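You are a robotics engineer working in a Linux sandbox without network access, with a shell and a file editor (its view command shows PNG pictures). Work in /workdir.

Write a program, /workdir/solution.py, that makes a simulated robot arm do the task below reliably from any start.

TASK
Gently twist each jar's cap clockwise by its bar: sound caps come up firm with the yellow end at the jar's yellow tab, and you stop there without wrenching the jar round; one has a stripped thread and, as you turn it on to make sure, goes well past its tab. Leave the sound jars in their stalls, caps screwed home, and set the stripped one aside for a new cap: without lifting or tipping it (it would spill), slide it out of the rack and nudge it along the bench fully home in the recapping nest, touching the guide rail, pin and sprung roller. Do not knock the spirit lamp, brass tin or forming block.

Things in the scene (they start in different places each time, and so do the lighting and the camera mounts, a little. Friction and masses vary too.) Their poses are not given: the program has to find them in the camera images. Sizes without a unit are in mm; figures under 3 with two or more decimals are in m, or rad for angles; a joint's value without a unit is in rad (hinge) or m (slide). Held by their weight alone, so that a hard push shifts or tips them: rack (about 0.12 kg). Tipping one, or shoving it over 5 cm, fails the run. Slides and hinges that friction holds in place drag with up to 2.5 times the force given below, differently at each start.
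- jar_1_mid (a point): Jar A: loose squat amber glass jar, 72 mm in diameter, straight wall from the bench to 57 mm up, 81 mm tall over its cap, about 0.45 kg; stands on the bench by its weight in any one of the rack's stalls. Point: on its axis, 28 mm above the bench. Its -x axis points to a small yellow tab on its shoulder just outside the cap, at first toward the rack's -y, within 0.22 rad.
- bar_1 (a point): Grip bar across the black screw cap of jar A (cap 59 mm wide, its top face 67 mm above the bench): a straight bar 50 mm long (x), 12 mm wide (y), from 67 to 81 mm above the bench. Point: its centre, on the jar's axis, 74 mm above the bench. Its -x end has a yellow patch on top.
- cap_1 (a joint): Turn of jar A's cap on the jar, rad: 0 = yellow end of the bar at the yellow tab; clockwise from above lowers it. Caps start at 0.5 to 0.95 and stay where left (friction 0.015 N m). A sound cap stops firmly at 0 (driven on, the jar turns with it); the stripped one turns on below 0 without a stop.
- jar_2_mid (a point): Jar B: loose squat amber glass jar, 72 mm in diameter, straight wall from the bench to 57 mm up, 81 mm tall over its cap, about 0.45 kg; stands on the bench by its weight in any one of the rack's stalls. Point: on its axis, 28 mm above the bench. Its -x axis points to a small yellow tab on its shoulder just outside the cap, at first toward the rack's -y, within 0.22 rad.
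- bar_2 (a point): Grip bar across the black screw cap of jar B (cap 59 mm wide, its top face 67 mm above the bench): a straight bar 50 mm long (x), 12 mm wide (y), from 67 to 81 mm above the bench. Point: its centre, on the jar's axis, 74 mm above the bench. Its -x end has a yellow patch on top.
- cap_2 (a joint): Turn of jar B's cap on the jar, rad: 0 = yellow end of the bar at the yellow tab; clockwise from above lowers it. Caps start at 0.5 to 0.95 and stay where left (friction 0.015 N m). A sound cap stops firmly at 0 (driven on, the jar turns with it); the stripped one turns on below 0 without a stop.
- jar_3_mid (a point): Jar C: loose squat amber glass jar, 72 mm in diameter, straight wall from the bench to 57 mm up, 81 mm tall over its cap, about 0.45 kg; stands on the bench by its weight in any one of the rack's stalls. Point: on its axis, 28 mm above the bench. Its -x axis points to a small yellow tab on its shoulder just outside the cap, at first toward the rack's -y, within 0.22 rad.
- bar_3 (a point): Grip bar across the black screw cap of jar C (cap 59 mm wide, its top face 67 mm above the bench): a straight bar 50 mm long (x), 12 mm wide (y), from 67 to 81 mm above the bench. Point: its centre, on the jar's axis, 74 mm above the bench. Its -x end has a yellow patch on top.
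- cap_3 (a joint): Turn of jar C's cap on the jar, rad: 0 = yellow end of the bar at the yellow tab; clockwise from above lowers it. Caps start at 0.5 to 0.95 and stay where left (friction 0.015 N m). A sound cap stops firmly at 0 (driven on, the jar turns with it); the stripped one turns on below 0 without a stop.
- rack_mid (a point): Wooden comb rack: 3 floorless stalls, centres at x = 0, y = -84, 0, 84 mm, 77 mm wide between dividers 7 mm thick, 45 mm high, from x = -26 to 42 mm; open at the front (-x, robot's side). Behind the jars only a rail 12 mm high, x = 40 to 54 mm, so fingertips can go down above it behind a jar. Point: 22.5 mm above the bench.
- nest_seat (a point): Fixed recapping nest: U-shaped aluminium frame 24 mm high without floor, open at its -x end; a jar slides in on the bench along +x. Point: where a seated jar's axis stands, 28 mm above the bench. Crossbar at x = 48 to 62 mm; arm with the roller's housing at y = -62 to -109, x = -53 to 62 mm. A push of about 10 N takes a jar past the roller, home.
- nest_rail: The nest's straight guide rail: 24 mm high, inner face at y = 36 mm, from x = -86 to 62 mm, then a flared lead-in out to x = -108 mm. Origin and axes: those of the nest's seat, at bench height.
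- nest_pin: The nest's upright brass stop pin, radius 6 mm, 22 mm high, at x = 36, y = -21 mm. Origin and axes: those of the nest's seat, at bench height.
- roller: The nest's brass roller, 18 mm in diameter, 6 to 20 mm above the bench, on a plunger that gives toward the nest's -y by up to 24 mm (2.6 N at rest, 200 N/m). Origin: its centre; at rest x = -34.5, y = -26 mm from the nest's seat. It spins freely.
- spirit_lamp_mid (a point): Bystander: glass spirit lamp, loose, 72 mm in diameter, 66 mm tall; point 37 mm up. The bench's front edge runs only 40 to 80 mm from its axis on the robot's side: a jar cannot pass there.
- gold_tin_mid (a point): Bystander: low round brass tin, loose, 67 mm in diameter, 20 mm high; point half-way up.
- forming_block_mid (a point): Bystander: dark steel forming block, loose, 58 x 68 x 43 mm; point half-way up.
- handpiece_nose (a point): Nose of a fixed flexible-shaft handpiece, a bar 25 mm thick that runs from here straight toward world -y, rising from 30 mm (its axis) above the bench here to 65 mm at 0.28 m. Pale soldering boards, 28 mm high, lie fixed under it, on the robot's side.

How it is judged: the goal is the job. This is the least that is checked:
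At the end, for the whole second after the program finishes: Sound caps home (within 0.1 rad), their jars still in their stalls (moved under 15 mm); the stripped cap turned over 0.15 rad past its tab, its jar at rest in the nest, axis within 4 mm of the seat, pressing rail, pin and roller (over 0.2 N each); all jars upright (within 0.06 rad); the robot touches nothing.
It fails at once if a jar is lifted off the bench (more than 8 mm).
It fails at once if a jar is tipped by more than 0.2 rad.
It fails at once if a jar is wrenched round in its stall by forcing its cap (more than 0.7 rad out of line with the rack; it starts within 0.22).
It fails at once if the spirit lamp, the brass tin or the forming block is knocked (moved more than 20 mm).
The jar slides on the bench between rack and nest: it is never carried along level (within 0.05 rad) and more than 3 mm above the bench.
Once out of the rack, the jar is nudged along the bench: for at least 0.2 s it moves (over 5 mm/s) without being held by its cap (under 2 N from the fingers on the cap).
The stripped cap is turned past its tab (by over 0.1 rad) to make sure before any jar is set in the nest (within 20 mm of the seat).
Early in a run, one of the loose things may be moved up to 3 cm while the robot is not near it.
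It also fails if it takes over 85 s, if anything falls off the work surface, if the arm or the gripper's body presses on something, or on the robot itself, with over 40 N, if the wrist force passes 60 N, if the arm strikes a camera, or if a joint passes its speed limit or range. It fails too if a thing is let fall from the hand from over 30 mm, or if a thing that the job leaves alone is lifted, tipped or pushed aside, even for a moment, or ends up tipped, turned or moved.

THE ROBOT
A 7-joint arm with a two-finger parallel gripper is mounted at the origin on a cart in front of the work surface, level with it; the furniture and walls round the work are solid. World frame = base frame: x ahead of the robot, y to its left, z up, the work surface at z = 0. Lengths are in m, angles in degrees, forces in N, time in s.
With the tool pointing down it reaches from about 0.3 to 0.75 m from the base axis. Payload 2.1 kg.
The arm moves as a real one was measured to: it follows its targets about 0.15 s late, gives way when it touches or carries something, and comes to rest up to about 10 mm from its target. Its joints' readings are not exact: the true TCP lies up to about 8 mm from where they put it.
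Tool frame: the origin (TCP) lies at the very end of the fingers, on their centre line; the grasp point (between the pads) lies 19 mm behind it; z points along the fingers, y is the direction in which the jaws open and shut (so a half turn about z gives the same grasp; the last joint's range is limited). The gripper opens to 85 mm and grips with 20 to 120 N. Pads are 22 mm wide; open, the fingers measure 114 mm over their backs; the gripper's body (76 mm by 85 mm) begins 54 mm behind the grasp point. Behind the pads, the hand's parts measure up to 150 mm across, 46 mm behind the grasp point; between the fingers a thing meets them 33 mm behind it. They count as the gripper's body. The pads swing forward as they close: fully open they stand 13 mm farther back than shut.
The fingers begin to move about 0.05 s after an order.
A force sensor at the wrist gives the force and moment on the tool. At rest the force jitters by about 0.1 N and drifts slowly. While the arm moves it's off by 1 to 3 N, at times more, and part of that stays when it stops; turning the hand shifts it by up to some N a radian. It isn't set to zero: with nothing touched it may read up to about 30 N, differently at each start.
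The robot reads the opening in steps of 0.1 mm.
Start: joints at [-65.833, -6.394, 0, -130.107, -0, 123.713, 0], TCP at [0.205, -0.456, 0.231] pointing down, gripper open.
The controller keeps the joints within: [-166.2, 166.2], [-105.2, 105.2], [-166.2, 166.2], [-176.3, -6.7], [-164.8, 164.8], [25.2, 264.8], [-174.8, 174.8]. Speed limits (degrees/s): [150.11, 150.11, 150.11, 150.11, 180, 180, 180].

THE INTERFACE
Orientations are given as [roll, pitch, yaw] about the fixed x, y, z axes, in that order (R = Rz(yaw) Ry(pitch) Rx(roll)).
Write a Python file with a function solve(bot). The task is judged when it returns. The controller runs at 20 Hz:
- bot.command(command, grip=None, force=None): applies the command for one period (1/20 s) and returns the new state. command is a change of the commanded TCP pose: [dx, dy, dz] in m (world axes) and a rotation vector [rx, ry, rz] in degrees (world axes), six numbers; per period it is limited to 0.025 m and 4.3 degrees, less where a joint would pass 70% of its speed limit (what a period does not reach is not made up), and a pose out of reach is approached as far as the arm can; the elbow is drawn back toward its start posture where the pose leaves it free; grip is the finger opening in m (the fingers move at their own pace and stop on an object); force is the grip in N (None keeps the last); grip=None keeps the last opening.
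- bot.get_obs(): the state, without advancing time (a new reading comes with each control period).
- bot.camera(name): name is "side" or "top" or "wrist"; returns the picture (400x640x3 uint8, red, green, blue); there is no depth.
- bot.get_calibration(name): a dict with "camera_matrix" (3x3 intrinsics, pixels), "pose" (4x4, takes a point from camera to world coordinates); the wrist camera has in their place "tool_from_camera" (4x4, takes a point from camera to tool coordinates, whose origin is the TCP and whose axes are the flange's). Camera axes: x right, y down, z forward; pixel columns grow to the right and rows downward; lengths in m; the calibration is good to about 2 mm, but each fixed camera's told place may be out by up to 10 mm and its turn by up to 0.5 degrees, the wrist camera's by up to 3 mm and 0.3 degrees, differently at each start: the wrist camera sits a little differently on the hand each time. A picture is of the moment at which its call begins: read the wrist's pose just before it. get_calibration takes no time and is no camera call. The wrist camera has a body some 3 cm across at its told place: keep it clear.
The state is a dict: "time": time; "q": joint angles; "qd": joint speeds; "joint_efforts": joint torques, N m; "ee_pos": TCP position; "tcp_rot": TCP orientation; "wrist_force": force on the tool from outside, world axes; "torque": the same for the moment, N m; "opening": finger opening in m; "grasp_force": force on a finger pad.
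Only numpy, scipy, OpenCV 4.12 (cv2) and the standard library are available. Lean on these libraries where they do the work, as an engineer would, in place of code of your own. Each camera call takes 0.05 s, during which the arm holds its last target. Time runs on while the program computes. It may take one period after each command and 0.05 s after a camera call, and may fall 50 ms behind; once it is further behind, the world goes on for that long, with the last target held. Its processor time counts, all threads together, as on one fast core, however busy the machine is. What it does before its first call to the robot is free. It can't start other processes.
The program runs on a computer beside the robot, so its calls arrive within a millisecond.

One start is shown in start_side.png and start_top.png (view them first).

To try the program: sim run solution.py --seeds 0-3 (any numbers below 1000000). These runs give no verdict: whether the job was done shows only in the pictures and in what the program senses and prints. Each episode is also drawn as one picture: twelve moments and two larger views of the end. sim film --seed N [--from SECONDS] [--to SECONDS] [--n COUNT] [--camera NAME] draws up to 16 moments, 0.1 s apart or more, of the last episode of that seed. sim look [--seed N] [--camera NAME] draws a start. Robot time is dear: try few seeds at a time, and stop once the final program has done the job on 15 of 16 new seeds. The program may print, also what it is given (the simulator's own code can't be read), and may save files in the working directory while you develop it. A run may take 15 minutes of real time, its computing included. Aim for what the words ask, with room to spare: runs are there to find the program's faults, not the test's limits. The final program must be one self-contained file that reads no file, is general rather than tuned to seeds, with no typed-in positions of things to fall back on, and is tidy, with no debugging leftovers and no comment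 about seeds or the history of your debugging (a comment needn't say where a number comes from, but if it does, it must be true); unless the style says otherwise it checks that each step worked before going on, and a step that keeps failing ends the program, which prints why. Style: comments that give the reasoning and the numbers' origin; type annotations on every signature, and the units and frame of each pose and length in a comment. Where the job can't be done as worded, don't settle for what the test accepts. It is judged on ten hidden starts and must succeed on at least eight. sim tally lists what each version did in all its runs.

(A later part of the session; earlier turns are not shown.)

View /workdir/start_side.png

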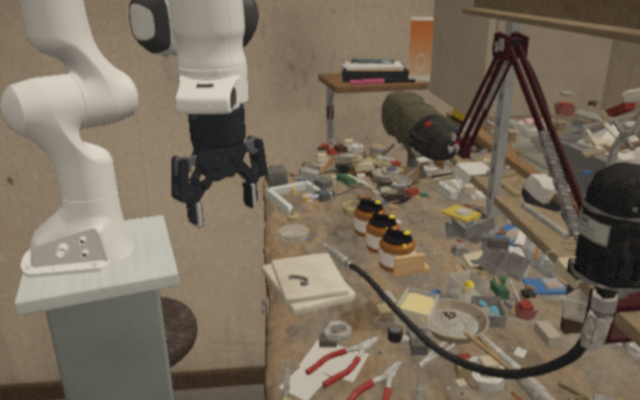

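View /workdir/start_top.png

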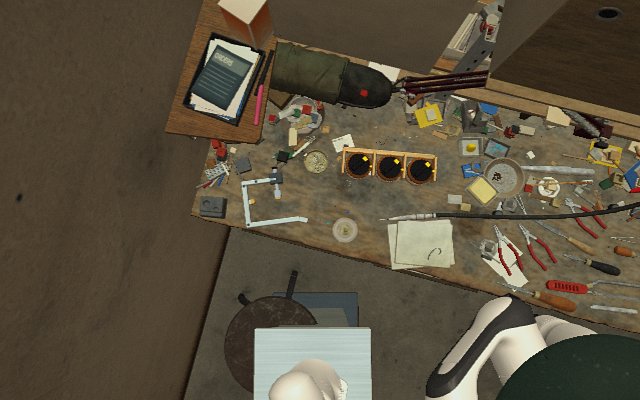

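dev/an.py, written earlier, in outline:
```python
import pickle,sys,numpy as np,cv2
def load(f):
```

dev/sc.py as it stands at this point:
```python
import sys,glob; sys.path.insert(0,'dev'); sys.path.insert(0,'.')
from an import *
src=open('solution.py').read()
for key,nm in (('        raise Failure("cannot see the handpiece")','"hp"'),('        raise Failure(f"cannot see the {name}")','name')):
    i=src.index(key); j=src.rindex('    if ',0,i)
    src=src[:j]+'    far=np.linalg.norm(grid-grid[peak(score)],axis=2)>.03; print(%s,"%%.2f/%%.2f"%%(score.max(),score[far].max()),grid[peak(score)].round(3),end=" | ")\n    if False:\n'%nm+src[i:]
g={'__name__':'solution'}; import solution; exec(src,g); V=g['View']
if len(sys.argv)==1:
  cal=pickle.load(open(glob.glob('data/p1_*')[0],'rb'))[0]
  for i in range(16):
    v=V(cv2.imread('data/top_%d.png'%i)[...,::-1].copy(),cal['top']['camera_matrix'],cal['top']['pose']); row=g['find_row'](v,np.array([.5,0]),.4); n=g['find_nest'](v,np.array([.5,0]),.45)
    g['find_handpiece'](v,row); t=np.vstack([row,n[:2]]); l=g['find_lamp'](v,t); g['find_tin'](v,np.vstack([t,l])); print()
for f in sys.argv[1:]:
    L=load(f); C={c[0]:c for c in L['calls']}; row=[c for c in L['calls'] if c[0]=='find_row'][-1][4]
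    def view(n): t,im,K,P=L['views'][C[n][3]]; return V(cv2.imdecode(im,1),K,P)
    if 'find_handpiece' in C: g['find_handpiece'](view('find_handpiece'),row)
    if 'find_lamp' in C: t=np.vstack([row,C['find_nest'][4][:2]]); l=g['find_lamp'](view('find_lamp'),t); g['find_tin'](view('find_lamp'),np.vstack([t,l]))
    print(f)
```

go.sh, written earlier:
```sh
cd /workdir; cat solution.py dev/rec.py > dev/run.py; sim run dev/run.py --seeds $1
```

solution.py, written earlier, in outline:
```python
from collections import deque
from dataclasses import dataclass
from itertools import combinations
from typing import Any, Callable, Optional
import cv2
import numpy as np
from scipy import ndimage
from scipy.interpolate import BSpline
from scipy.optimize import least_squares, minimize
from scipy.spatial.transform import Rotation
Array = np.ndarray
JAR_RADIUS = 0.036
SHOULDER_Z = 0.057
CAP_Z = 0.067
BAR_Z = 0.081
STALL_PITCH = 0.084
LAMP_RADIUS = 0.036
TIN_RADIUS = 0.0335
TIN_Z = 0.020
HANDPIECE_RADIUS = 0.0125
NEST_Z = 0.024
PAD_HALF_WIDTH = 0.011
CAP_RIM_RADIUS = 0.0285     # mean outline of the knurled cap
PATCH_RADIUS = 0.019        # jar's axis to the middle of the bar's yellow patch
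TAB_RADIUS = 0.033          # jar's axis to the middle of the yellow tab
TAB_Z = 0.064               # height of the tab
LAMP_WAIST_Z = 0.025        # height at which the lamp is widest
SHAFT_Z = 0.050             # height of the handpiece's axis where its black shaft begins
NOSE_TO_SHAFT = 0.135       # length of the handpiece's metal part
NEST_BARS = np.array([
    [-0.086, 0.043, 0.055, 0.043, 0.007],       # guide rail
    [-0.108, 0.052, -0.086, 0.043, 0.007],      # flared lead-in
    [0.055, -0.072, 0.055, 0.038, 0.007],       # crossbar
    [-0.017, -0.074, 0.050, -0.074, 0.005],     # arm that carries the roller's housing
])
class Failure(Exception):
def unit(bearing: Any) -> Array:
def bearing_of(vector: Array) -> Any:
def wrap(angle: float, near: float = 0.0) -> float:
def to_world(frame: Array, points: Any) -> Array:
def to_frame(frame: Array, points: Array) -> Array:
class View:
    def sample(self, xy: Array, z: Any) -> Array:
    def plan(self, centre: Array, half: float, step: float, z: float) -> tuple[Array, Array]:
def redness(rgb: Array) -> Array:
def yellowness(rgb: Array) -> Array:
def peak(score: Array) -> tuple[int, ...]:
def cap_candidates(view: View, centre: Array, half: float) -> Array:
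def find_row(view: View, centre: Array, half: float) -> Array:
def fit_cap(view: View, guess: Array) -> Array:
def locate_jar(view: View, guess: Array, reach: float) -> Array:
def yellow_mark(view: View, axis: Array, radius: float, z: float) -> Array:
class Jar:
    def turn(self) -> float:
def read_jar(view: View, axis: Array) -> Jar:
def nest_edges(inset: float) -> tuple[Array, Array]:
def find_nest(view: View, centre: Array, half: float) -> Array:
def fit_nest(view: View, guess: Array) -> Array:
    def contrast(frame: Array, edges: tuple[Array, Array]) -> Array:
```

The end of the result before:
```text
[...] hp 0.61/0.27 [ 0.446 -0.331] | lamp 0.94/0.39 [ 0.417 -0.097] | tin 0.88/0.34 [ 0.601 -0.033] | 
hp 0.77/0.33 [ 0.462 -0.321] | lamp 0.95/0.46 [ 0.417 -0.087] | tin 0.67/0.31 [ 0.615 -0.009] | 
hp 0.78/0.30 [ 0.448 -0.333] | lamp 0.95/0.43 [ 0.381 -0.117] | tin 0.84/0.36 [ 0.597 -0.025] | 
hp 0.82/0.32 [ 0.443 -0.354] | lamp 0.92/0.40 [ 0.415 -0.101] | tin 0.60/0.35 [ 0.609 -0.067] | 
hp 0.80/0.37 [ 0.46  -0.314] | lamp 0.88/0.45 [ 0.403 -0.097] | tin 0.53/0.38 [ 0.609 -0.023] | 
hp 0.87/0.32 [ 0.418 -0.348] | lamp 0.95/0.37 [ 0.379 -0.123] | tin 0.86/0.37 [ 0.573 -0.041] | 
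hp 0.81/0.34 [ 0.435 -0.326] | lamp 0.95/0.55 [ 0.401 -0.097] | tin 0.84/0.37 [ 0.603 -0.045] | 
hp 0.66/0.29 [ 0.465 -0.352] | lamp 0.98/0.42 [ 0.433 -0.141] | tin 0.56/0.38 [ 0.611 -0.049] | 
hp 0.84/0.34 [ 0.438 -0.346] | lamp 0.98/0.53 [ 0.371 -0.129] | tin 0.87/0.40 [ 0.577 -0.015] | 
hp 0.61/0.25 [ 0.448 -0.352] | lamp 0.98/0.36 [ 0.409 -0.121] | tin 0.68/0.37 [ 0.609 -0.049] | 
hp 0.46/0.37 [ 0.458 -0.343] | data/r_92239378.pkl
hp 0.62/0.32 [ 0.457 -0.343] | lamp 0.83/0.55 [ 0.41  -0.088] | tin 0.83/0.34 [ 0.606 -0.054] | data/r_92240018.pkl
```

```bash
cd /workdir; time sh dev/go.sh 1,7,11 2>&1 || true
```

```text
seed 1: ran (64.07 s, 0.47 s of it while the program computed)
  peaks (forces smoothed over 0.04 s; joint_speed as a share of its limit): {'wrist_N': 13.66, 'joint_speed': 0.4}
  printed:
    caps from their tabs, rad: [-0.01, -0.01, -0.39]
    jar seen 2.5 mm from the seat
    done after 62.6 s
    data/r_92242802.pkl zerr 0.005025327074625607 mount [-0.00397918 -0.00361673  0.00116106]
seed 7: ran (67.13 s, 0.23 s of it while the program computed)
  peaks (forces smoothed over 0.04 s; joint_speed as a share of its limit): {'wrist_N': 14.18, 'joint_speed': 0.4}
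  printed:
    caps from their tabs, rad: [-0.01, -0.39, -0.01]
    jar seen 1.2 mm from the seat
    done after 65.6 s
    data/r_92242826.pkl zerr 0.00497831955992592 mount [-0.00298184 -0.00257905  0.00086988]
seed 11: ran (68.93 s, 0.33 s of it while the program computed)
  peaks (forces smoothed over 0.04 s; joint_speed as a share of its limit): {'wrist_N': 16.81, 'joint_speed': 0.41}
  printed:
    caps from their tabs, rad: [-0.39, -0.01, -0.01]
    jar seen 1.6 mm from the seat
    done after 67.4 s
    data/r_92243058.pkl zerr 0.004999799356417742 mount [-0.00448506 -0.00050077  0.00130392]
seed 1 drawn, picture: /workdir/pics/film_11_1.png
seed 7 drawn, picture: /workdir/pics/film_11_7.png
seed 11 drawn, picture: /workdir/pics/film_11_11.png
3 run

real	2m31.874s
user	0m0.044s
sys	0m0.032s
```

```bash
cd /workdir; cat > dev/sum.py <<'E'
import sys; sys.path.insert(0,'dev'); sys.path.insert(0,'.')
from an import *
import solution as S
np.set_printoptions(precision=1)
for f in sys.argv[1:]:
    L=load(f); T=L['T']; C=L['calls']; g=lambda n:[c for c in C if c[0]==n and not isinstance(c[4],str)]
    print('==',f,'t',T[-1,0].round(1),[c for c in C if isinstance(c[4],str)])
    I=[c[4] for c in g('inspect')]
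    print(' jar moved mm',[(np.linalg.norm(I[k+1]['axis']-I[k]['axis'])*1e3).round(1).item() for k in (0,2,4) if k+1<len(I)],'turned',[round(float(I[k+1]['tab']-I[k]['tab']),2) for k in (0,2,4) if k+1<len(I)],'min fz twist',[T[(T[:,0]>c[1])&(T[:,0]<c[2]),11].min().round(1).item() for c in g('twist')])
    if not g('follow'): continue
    sc=S.Scene(**g('survey')[0][4]); cap=sc.obstacles(); a,b=g('follow')[0][1],g('follow')[-1][2]
    P=np.array([c[4] for c in g('locate_jar') if a<=c[1]<=b]); route=g('plan_route')[-1][4][0]
    dev=S.clearances(P,0,np.c_[route[:-1],route[1:],np.zeros((len(route)-1,2))]).min(1)*1e3
    gp=S.clearances(route,.036,cap).min(0)*1e3; m=(T[:,0]>a)&(T[:,0]<b)
    print(' follows',len(g('follow')),'dev max %.1f'%dev.max(),'plan gaps jars',gp[:2],'lamp,tin,hp',gp[2:5],'div %.1f'%gp[5:9].min(),'Fmax %.1f'%np.linalg.norm(T[m,9:12],axis=1).max())
    so=g('slide_out')[0]; m=(T[:,0]>so[2]-3.0)&(T[:,0]<so[2]-.9); print(' slide F',np.abs(T[m,9:12]).max(0),'z',T[m,8].min().round(4),T[m,8].max().round(4),'landing err',(g('plan_route')[-1][4][0][0]-so[4])*1e3)
    if not g('seat'): continue
    c=g('seat')[0]; n=sc.nest; m=(T[:,0]>c[1])&(T[:,0]<c[2])&(T[:,8]<.035); X=T[m]
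    off=S.to_frame(n,S.nudge_pose(n[:2],n[2]+S.SEAT_SLANT,S.SEAT_FORK,0)[:2]); p=(S.to_frame(n,X[:,6:8])-off)*1e3; F=S.to_frame(np.r_[0,0,n[2]],X[:,9:11])
    k=np.argmax(p[:,0]); print(' seat: hand end',p[k],'F',F[k],'lat range',p[:k,1].min().round(1),p[:k,1].max().round(1),'ramp F',F[:k][p[:k,0]<-10].min(0),'z',X[10:k,8].min().round(4),X[10:k,8].max().round(4),'jar-seat',S.to_frame(g('fit_nest')[-1][4],g('locate_jar')[-1][4])*1e3,'nest refit',S.to_frame(n,g('fit_nest')[-1][4][:2])*1e3)
E
F="data/r_92242802.pkl data/r_92242826.pkl data/r_92243058.pkl"; python3 dev/sum.py $F; python3 dev/sc.py $F; python3 dev/an.py data/r_92243058.pkl >/dev/null; sim film --seed 11 --from 44 --to 66 --n 16 --camera wrist
```

View /workdir/b.png

```text
== data/r_92242802.pkl t 62.6 []
 jar moved mm [0.8, 0.8, 2.1] turned [-0.06, -0.11, 0.01] min fz twist [-2.9, -0.9, -1.2]
 follows 1 dev max 2.8 plan gaps jars [112.3  42.9] lamp,tin,hp [22.  47.6 54.9] div 13.1 Fmax 3.5
 slide F [3.4 1.2 1.9] z 0.0696 0.0727 landing err [ 2.5 -0.3]
 seat: hand end [7.4 0.1] F [-13.    2.3] lat range -13.4 0.5 ramp F [-8.9 -1.4] z 0.02 0.0214 jar-seat [2.4 0.6] nest refit [ 1.2 -1.4]
== data/r_92242826.pkl t 65.6 []
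 jar moved mm [0.7, 2.5, 0.7] turned [-0.06, -0.0, -0.11] min fz twist [-2.4, -0.8, -1.1]
 follows 1 dev max 3.4 plan gaps jars [39.7 15.8] lamp,tin,hp [20.4 48.3 12.1] div 16.5 Fmax 5.0
 slide F [3.3 0.9 1.6] z 0.0699 0.0727 landing err [ 3. -2.]
 seat: hand end [6.9 0.1] F [-12.1   3.3] lat range -44.1 0.6 ramp F [-9.8 -1.9] z 0.0204 0.0226 jar-seat [1.1 0.5] nest refit [ 1.6 -2.3]
== data/r_92243058.pkl t 67.4 []
 jar moved mm [1.8, 1.3, 1.3] turned [-0.0, -0.08, -0.06] min fz twist [-2.9, -0.8, -1.2]
 follows 1 dev max 2.4 plan gaps jars [ 5.2 14.9] lamp,tin,hp [17.6 43.4  4.1] div 5.4 Fmax 3.4
 slide F [2.9 1.2 1.9] z 0.0691 0.0709 landing err [ 0.3 -2.5]
 seat: hand end [7.1 0.4] F [-13.3   6. ] lat range -32.8 1.0 ramp F [-9.5 -1. ] z 0.0205 0.0223 jar-seat [1.1 1.2] nest refit [ 0.9 -3.1]
hp 0.47/0.40 [ 0.458 -0.342] | lamp 0.80/0.55 [ 0.421 -0.105] | tin 0.47/0.39 [ 0.625 -0.037] | data/r_92242802.pkl
hp 0.61/0.43 [ 0.458 -0.342] | lamp 0.88/0.48 [ 0.416 -0.109] | tin 0.86/0.41 [ 0.614 -0.037] | data/r_92242826.pkl
hp 0.63/0.33 [ 0.457 -0.341] | lamp 0.82/0.55 [ 0.418 -0.121] | tin 0.70/0.43 [ 0.606 -0.039] | data/r_92243058.pkl
picture: /workdir/pics/part_0_11.png
```

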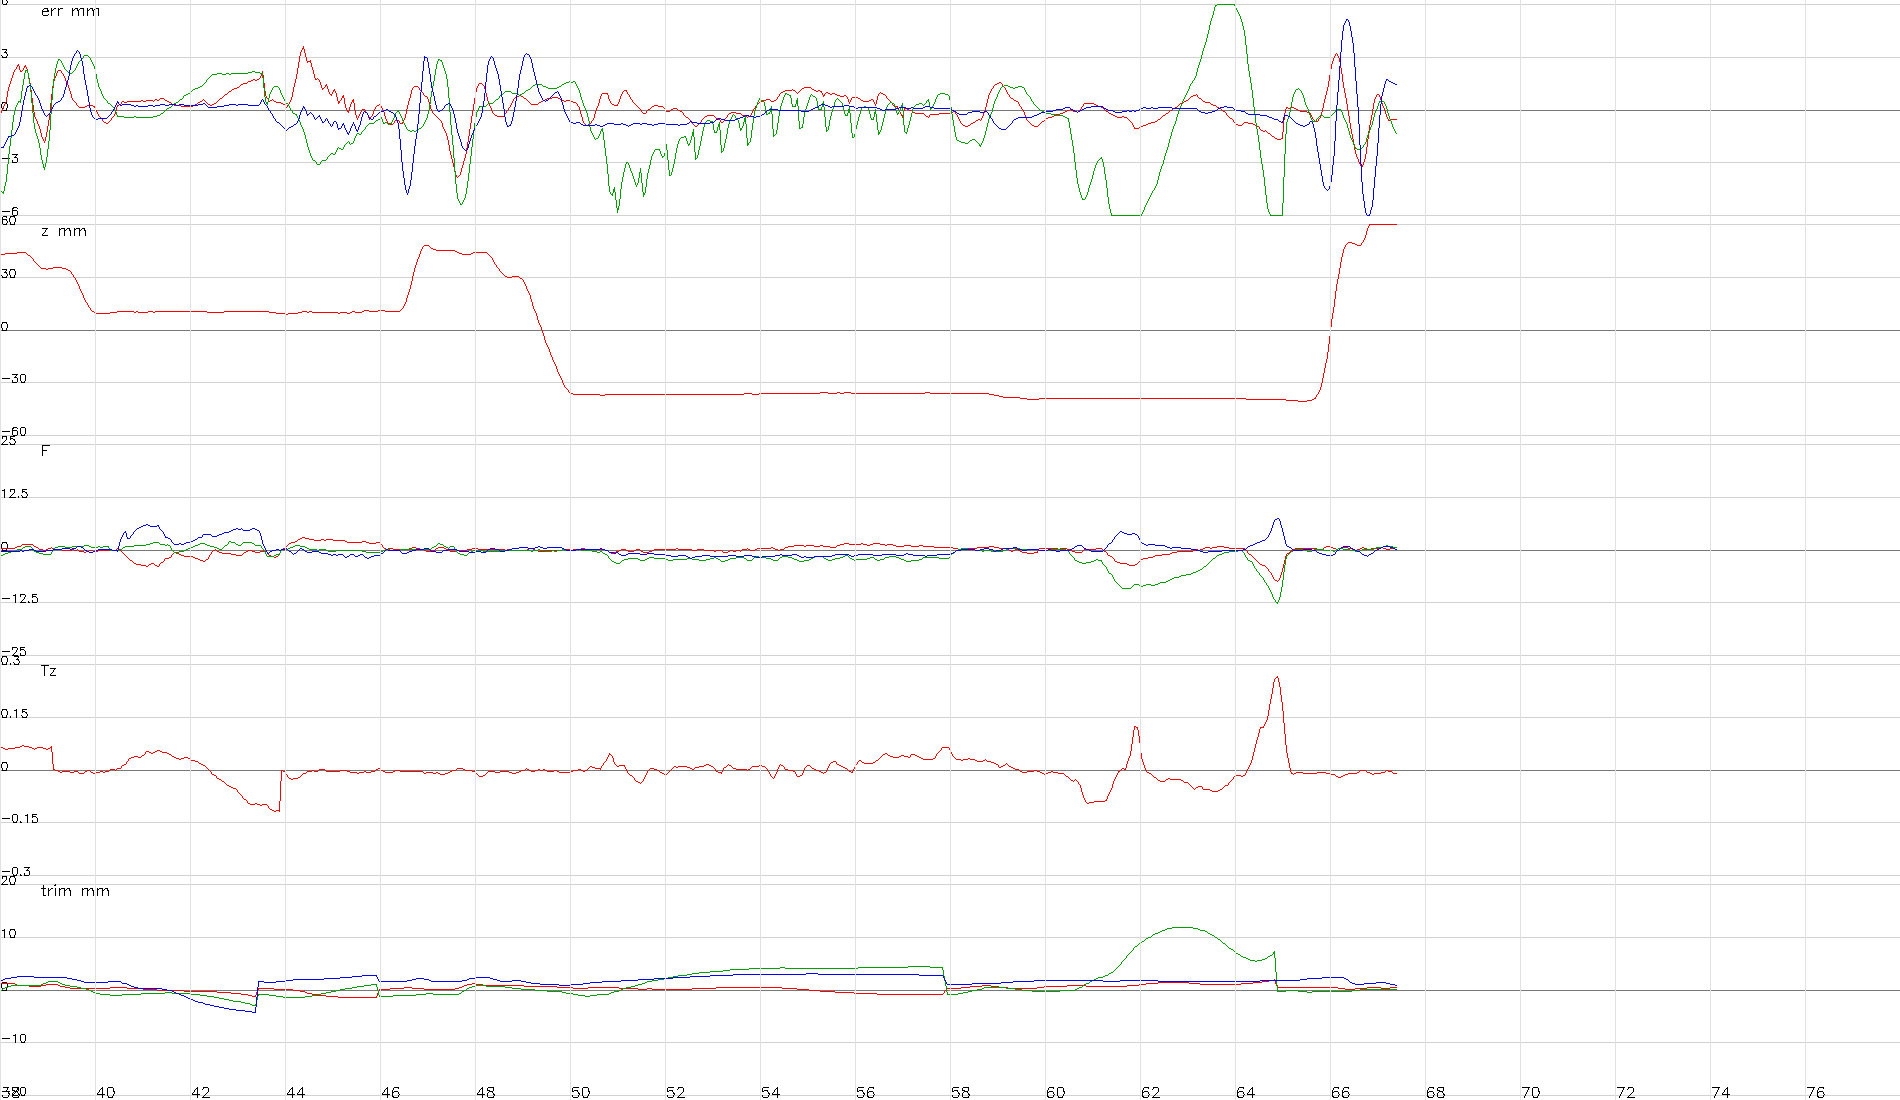

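View /workdir/pics/part_0_11.png

```bash
cd /workdir; python3 dev/an.py data/r_92242802.pkl | grep -e read_held -e twist | sed -n 8,32p | cut -c1-100; python3 dev/an.py data/r_92242826.pkl | grep -e read_held -e twist | tail -14 | cut -c1-100
cat > dev/df.py <<'E'
import pickle,sys,cv2,numpy as np
o=[]
for f in sys.argv[1:]:
    a,b,_=pickle.load(open(f,'rb'))['top']; a=cv2.cvtColor(a,cv2.COLOR_RGB2GRAY); b=cv2.cvtColor(b,cv2.COLOR_RGB2GRAY)
    o.append(cv2.resize(np.dstack([a,a,b])[110:280,180:480],None,fx=2.1,fy=2.1,interpolation=cv2.INTER_CUBIC))
while len(o)%3: o.append(o[0]*0)
cv2.imwrite('c.png',np.vstack([np.hstack(o[i:i+3]) for i in range(0,len(o),3)]))
E
python3 dev/df.py data/r_92242802.pkl data/r_92242826.pkl data/r_92243058.pkl data/r_92240018.pkl
```

View /workdir/c.png

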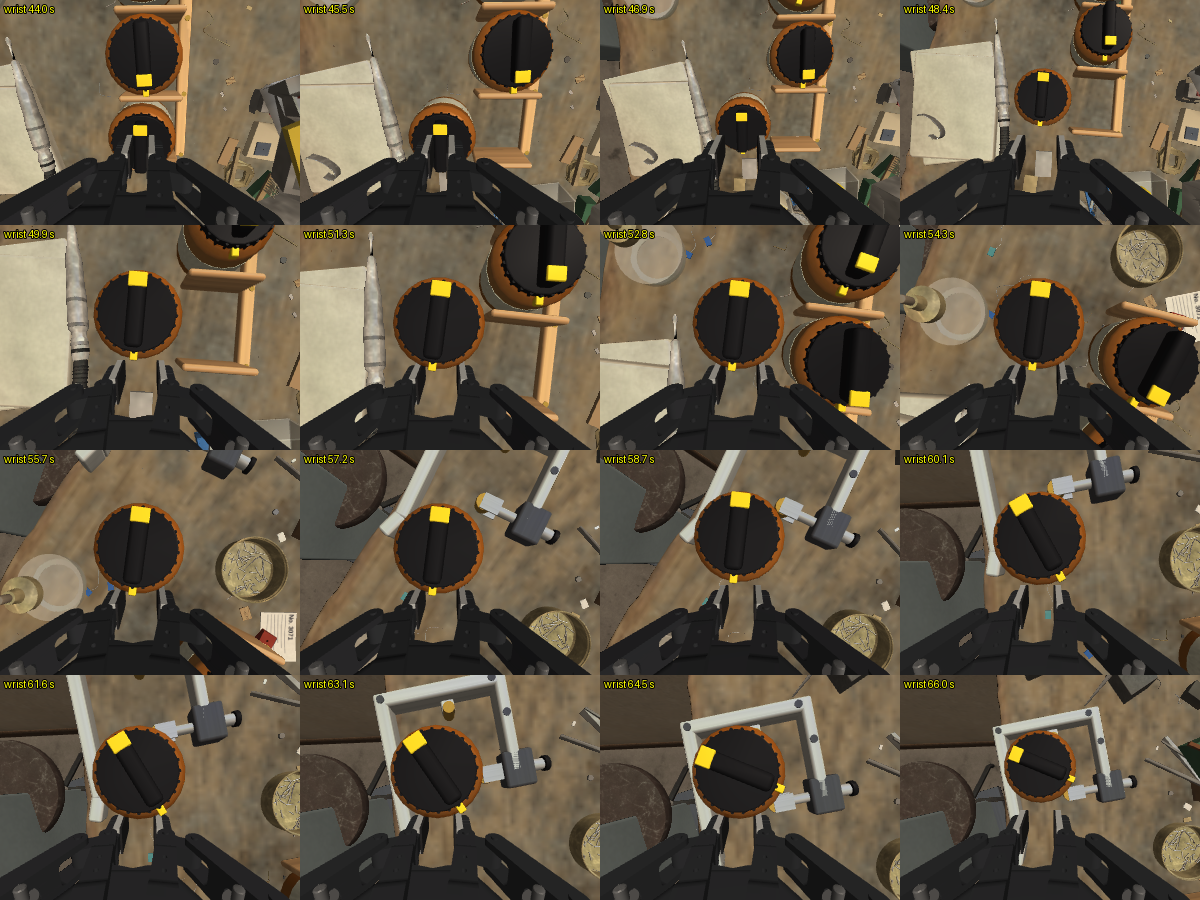

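```text
read_held_jar  10.91 10.91 v10 [ 0.5934 -0.2867] turn 0.048 tab -1.609 tz 0.003 fz 6.8
read_held_jar  11.01 11.01 v11 [ 0.5933 -0.2867] turn 0.025 tab -1.603 tz -0.002 fz 7.0
read_held_jar  11.11 11.11 v12 [ 0.5932 -0.2866] turn 0.003 tab -1.598 tz -0.006 fz 7.3
read_held_jar  11.21 11.21 v13 [ 0.5934 -0.2866] turn -0.003 tab -1.608 tz 0.004 fz 7.1
read_held_jar  11.31 11.31 v14 [ 0.5934 -0.2866] turn -0.006 tab -1.621 tz 0.025 fz 6.1
read_held_jar  11.41 11.41 v15 [ 0.5935 -0.2865] turn -0.005 tab -1.638 tz 0.047 fz 4.5
twist          8.91 11.51 v15 None
read_held_jar  19.06 19.06 v18 [ 0.594  -0.2036] turn 0.142 tab -1.579 tz -0.023 fz 6.0
read_held_jar  19.16 19.16 v19 [ 0.5939 -0.2036] turn 0.127 tab -1.579 tz -0.022 fz 6.0
read_held_jar  19.26 19.26 v20 [ 0.5939 -0.2036] turn 0.120 tab -1.579 tz -0.024 fz 6.1
read_held_jar  19.36 19.36 v21 [ 0.5939 -0.2036] turn 0.109 tab -1.580 tz -0.024 fz 6.2
read_held_jar  19.46 19.46 v22 [ 0.5937 -0.2036] turn 0.091 tab -1.580 tz -0.030 fz 6.4
read_held_jar  19.56 19.56 v23 [ 0.5937 -0.2036] turn 0.075 tab -1.581 tz -0.031 fz 6.5
read_held_jar  19.66 19.66 v24 [ 0.5936 -0.2035] turn 0.057 tab -1.581 tz -0.031 fz 6.7
read_held_jar  19.76 19.76 v25 [ 0.5935 -0.2035] turn 0.039 tab -1.580 tz -0.032 fz 6.4
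read_held_jar  19.86 19.86 v26 [ 0.5936 -0.2035] turn 0.024 tab -1.582 tz -0.034 fz 5.9
read_held_jar  19.96 19.96 v27 [ 0.5935 -0.2034] turn 0.005 tab -1.579 tz -0.043 fz 5.2
read_held_jar  20.06 20.06 v28 [ 0.5936 -0.2034] turn -0.002 tab -1.589 tz -0.030 fz 4.5
read_held_jar  20.16 20.16 v29 [ 0.5936 -0.2035] turn -0.008 tab -1.599 tz -0.017 fz 3.7
read_held_jar  20.26 20.26 v30 [ 0.5936 -0.2036] turn -0.011 tab -1.613 tz 0.002 fz 2.9
read_held_jar  20.36 20.36 v31 [ 0.5938 -0.2037] turn -0.007 tab -1.633 tz -0.000 fz 2.4
read_held_jar  20.46 20.46 v32 [ 0.5939 -0.2037] turn -0.007 tab -1.650 tz 0.001 fz 2.3
read_held_jar  20.56 20.56 v33 [ 0.5941 -0.2037] turn -0.005 tab -1.669 tz 0.001 fz 2.4
twist          17.41 20.66 v33 None
read_held_jar  27.66 27.66 v36 [ 0.5911 -0.118 ] turn 0.137 tab -1.538 tz -0.013 fz 4.1
read_held_jar  29.18 29.18 v45 [ 0.6019 -0.1214] turn 0.115 tab -1.532 tz 0.001 fz 5.4
read_held_jar  29.27 29.27 v46 [ 0.6018 -0.1214] turn 0.097 tab -1.533 tz 0.002 fz 5.6
read_held_jar  29.38 29.38 v47 [ 0.6018 -0.1215] turn 0.081 tab -1.533 tz 0.001 fz 5.7
read_held_jar  29.48 29.48 v48 [ 0.6018 -0.1214] turn 0.063 tab -1.533 tz -0.007 fz 5.8
read_held_jar  29.57 29.57 v49 [ 0.6018 -0.1214] turn 0.043 tab -1.530 tz -0.011 fz 5.6
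read_held_jar  29.68 29.68 v50 [ 0.6018 -0.1214] turn 0.027 tab -1.531 tz -0.012 fz 5.3
read_held_jar  29.77 29.77 v51 [ 0.6017 -0.1214] turn 0.009 tab -1.530 tz -0.009 fz 5.0
read_held_jar  29.88 29.88 v52 [ 0.6018 -0.1214] turn -0.004 tab -1.534 tz -0.007 fz 4.0
read_held_jar  29.98 29.98 v53 [ 0.6017 -0.1214] turn -0.010 tab -1.543 tz 0.002 fz 3.3
read_held_jar  30.07 30.07 v54 [ 0.6018 -0.1216] turn -0.005 tab -1.564 tz 0.015 fz 2.7
read_held_jar  30.18 30.18 v55 [ 0.6019 -0.1218] turn -0.007 tab -1.579 tz 0.027 fz 3.0
read_held_jar  30.27 30.27 v56 [ 0.6019 -0.122 ] turn -0.009 tab -1.595 tz 0.031 fz 3.3
read_held_jar  30.38 30.38 v57 [ 0.6021 -0.1219] turn -0.005 tab -1.615 tz 0.033 fz 3.4
twist          27.32 30.48 v57 None
```

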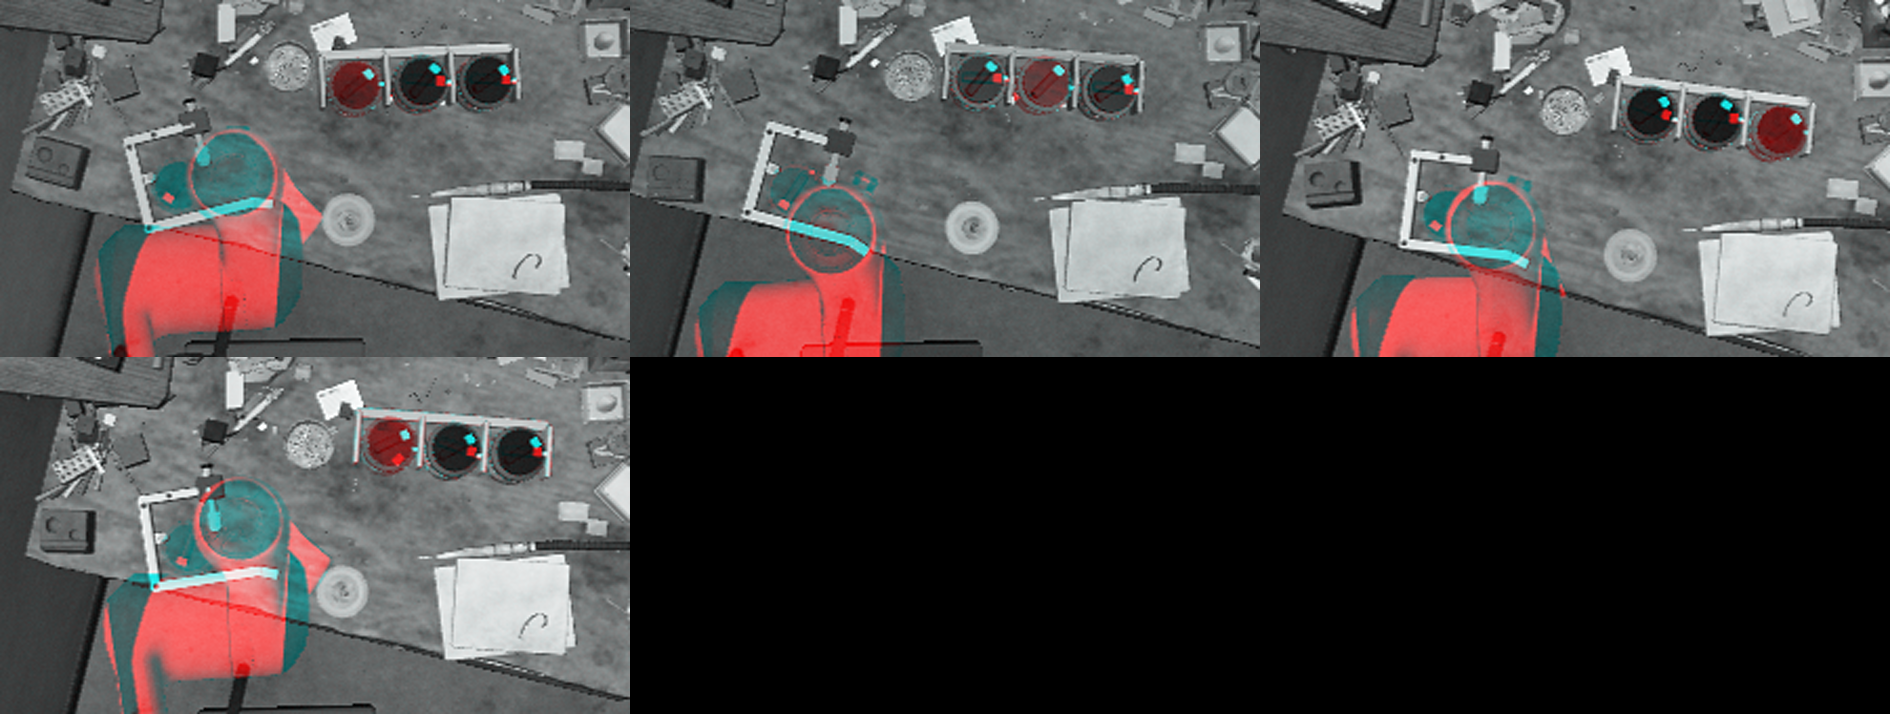

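```bash
cd /workdir; cat > dev/tin.py <<'E'
import sys,glob; sys.path.insert(0,'dev'); sys.path.insert(0,'.')
from an import *
from solution import *
cal=pickle.load(open(glob.glob('data/p1_*')[0],'rb'))[0]; D=[]
for i in (1,7,9,10,13,15,3):
    v=View(cv2.imread('data/top_%d.png'%i)[...,::-1].copy(),cal['top']['camera_matrix'],cal['top']['pose']); row=find_row(v,np.array([.5,0]),.4); n=find_nest(v,np.array([.5,0]),.45); t=np.vstack([row,n[:2]]); t=np.vstack([t,find_lamp(v,t)])
    D.append((v,t,np.array([.621,-.015]) if i==1 else find_tin(v,t)))
ims=[]
for f in sorted(glob.glob('data/r_*')):
    L=load(f); C={c[0]:c for c in L['calls']}
    if 'find_tin' not in C: continue
    t,im,K,P=L['views'][C['find_tin'][3]]; v=View(cv2.imdecode(im,1),K,P); row=[c for c in L['calls'] if c[0]=='find_row'][-1][4]
    D.append((v,np.vstack([row,C['find_nest'][4][:2],C['find_lamp'][4]]),C['find_tin'][4])); ims.append(v.plan(C['find_tin'][4],.06,.0003,.02)[1][::-1,::-1,::-1])
cv2.imwrite('c.png',np.hstack(ims))
def ev(fn,dr):
    out=[]
    for v,taken,true in D:
        grid,rgb=v.plan(v.pose[:2,3],.2,.002,TIN_Z); val=cv2.GaussianBlur(fn(rgb).astype('f'),(0,0),.8); sc=0
        for sp in unit(np.linspace(0,2*np.pi,40,endpoint=False)):
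            a,b=(np.roll(val,tuple(-np.round(sp*r/.002).astype(int)),(0,1)) for r in (TIN_RADIUS-dr,TIN_RADIUS+dr)); sc=sc+np.tanh(a-b)/40
        sc=cv2.GaussianBlur(sc,(0,0),.8); sc[np.linalg.norm(grid[:,:,None]-taken,axis=3).min(2)<.06]=0; d=np.linalg.norm(grid-true,axis=2)
        out.append('%.2f/%.2f'%(sc[d<.01].max(),sc[d>.025].max()))
    return ' '.join(out)
for t in [(-16,36,-20),(-8,28,-20),(0,16,-16),(0,10,-10),(-15,45,-30),(-5,25,-20),(-10,26,-20)]:
  for dr in (.003,.004):
    print(t,dr,ev(lambda r:np.log(r+10)@np.array(t),dr))
E
python3 dev/tin.py
```

View /workdir/c.png

```text
(-16, 36, -20) 0.003 0.45/0.48 0.67/0.31 0.60/0.35 0.53/0.38 0.56/0.38 0.68/0.37 0.85/0.36 0.83/0.34 0.47/0.39 0.86/0.41 0.70/0.43
(-16, 36, -20) 0.004 0.49/0.59 0.74/0.41 0.64/0.39 0.59/0.45 0.59/0.42 0.71/0.42 0.92/0.41 0.91/0.40 0.55/0.40 0.94/0.46 0.80/0.48
(-8, 28, -20) 0.003 0.41/0.57 0.66/0.40 0.57/0.44 0.56/0.40 0.49/0.48 0.58/0.39 0.81/0.43 0.83/0.39 0.53/0.38 0.86/0.43 0.73/0.42
(-8, 28, -20) 0.004 0.41/0.66 0.73/0.52 0.62/0.49 0.62/0.50 0.49/0.54 0.58/0.44 0.87/0.48 0.91/0.47 0.61/0.41 0.93/0.52 0.83/0.49
(0, 16, -16) 0.003 0.36/0.57 0.62/0.42 0.55/0.47 0.54/0.41 0.43/0.50 0.49/0.39 0.72/0.44 0.76/0.39 0.52/0.38 0.79/0.40 0.68/0.43
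(0, 16, -16) 0.004 0.34/0.66 0.68/0.53 0.59/0.51 0.60/0.51 0.44/0.56 0.48/0.47 0.77/0.50 0.86/0.45 0.58/0.44 0.87/0.49 0.78/0.49
(0, 10, -10) 0.003 0.30/0.48 0.54/0.31 0.50/0.40 0.44/0.36 0.40/0.42 0.44/0.32 0.60/0.38 0.60/0.32 0.37/0.31 0.63/0.32 0.50/0.33
(0, 10, -10) 0.004 0.30/0.57 0.61/0.40 0.55/0.45 0.49/0.43 0.43/0.49 0.45/0.41 0.66/0.43 0.70/0.38 0.43/0.37 0.72/0.40 0.59/0.40
(-15, 45, -30) 0.003 0.46/0.64 0.70/0.48 0.59/0.48 0.63/0.49 0.52/0.52 0.61/0.45 0.86/0.48 0.91/0.44 0.65/0.41 0.92/0.48 0.85/0.49
(-15, 45, -30) 0.004 0.47/0.72 0.77/0.61 0.63/0.53 0.68/0.60 0.52/0.58 0.61/0.52 0.92/0.54 0.97/0.52 0.71/0.45 0.97/0.57 0.92/0.55
(-5, 25, -20) 0.003 0.39/0.59 0.65/0.43 0.57/0.46 0.57/0.43 0.47/0.50 0.55/0.40 0.79/0.45 0.83/0.40 0.56/0.37 0.86/0.44 0.74/0.44
(-5, 25, -20) 0.004 0.39/0.67 0.72/0.55 0.61/0.50 0.63/0.53 0.47/0.56 0.54/0.46 0.85/0.51 0.91/0.47 0.63/0.43 0.92/0.53 0.83/0.51
(-10, 26, -20) 0.003 0.30/0.45 0.59/0.42 0.50/0.42 0.40/0.42 0.45/0.38 0.45/0.40 0.60/0.40 0.73/0.42 0.55/0.45 0.78/0.52 0.69/0.52
(-10, 26, -20) 0.004 0.24/0.48 0.67/0.47 0.54/0.48 0.41/0.49 0.49/0.44 0.54/0.45 0.62/0.48 0.77/0.51 0.53/0.52 0.81/0.58 0.73/0.55
[ WARN:0@2.551] global loadsave.cpp:1063 imwrite_ Unsupported depth image for selected encoder is fallbacked to CV_8U.
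```

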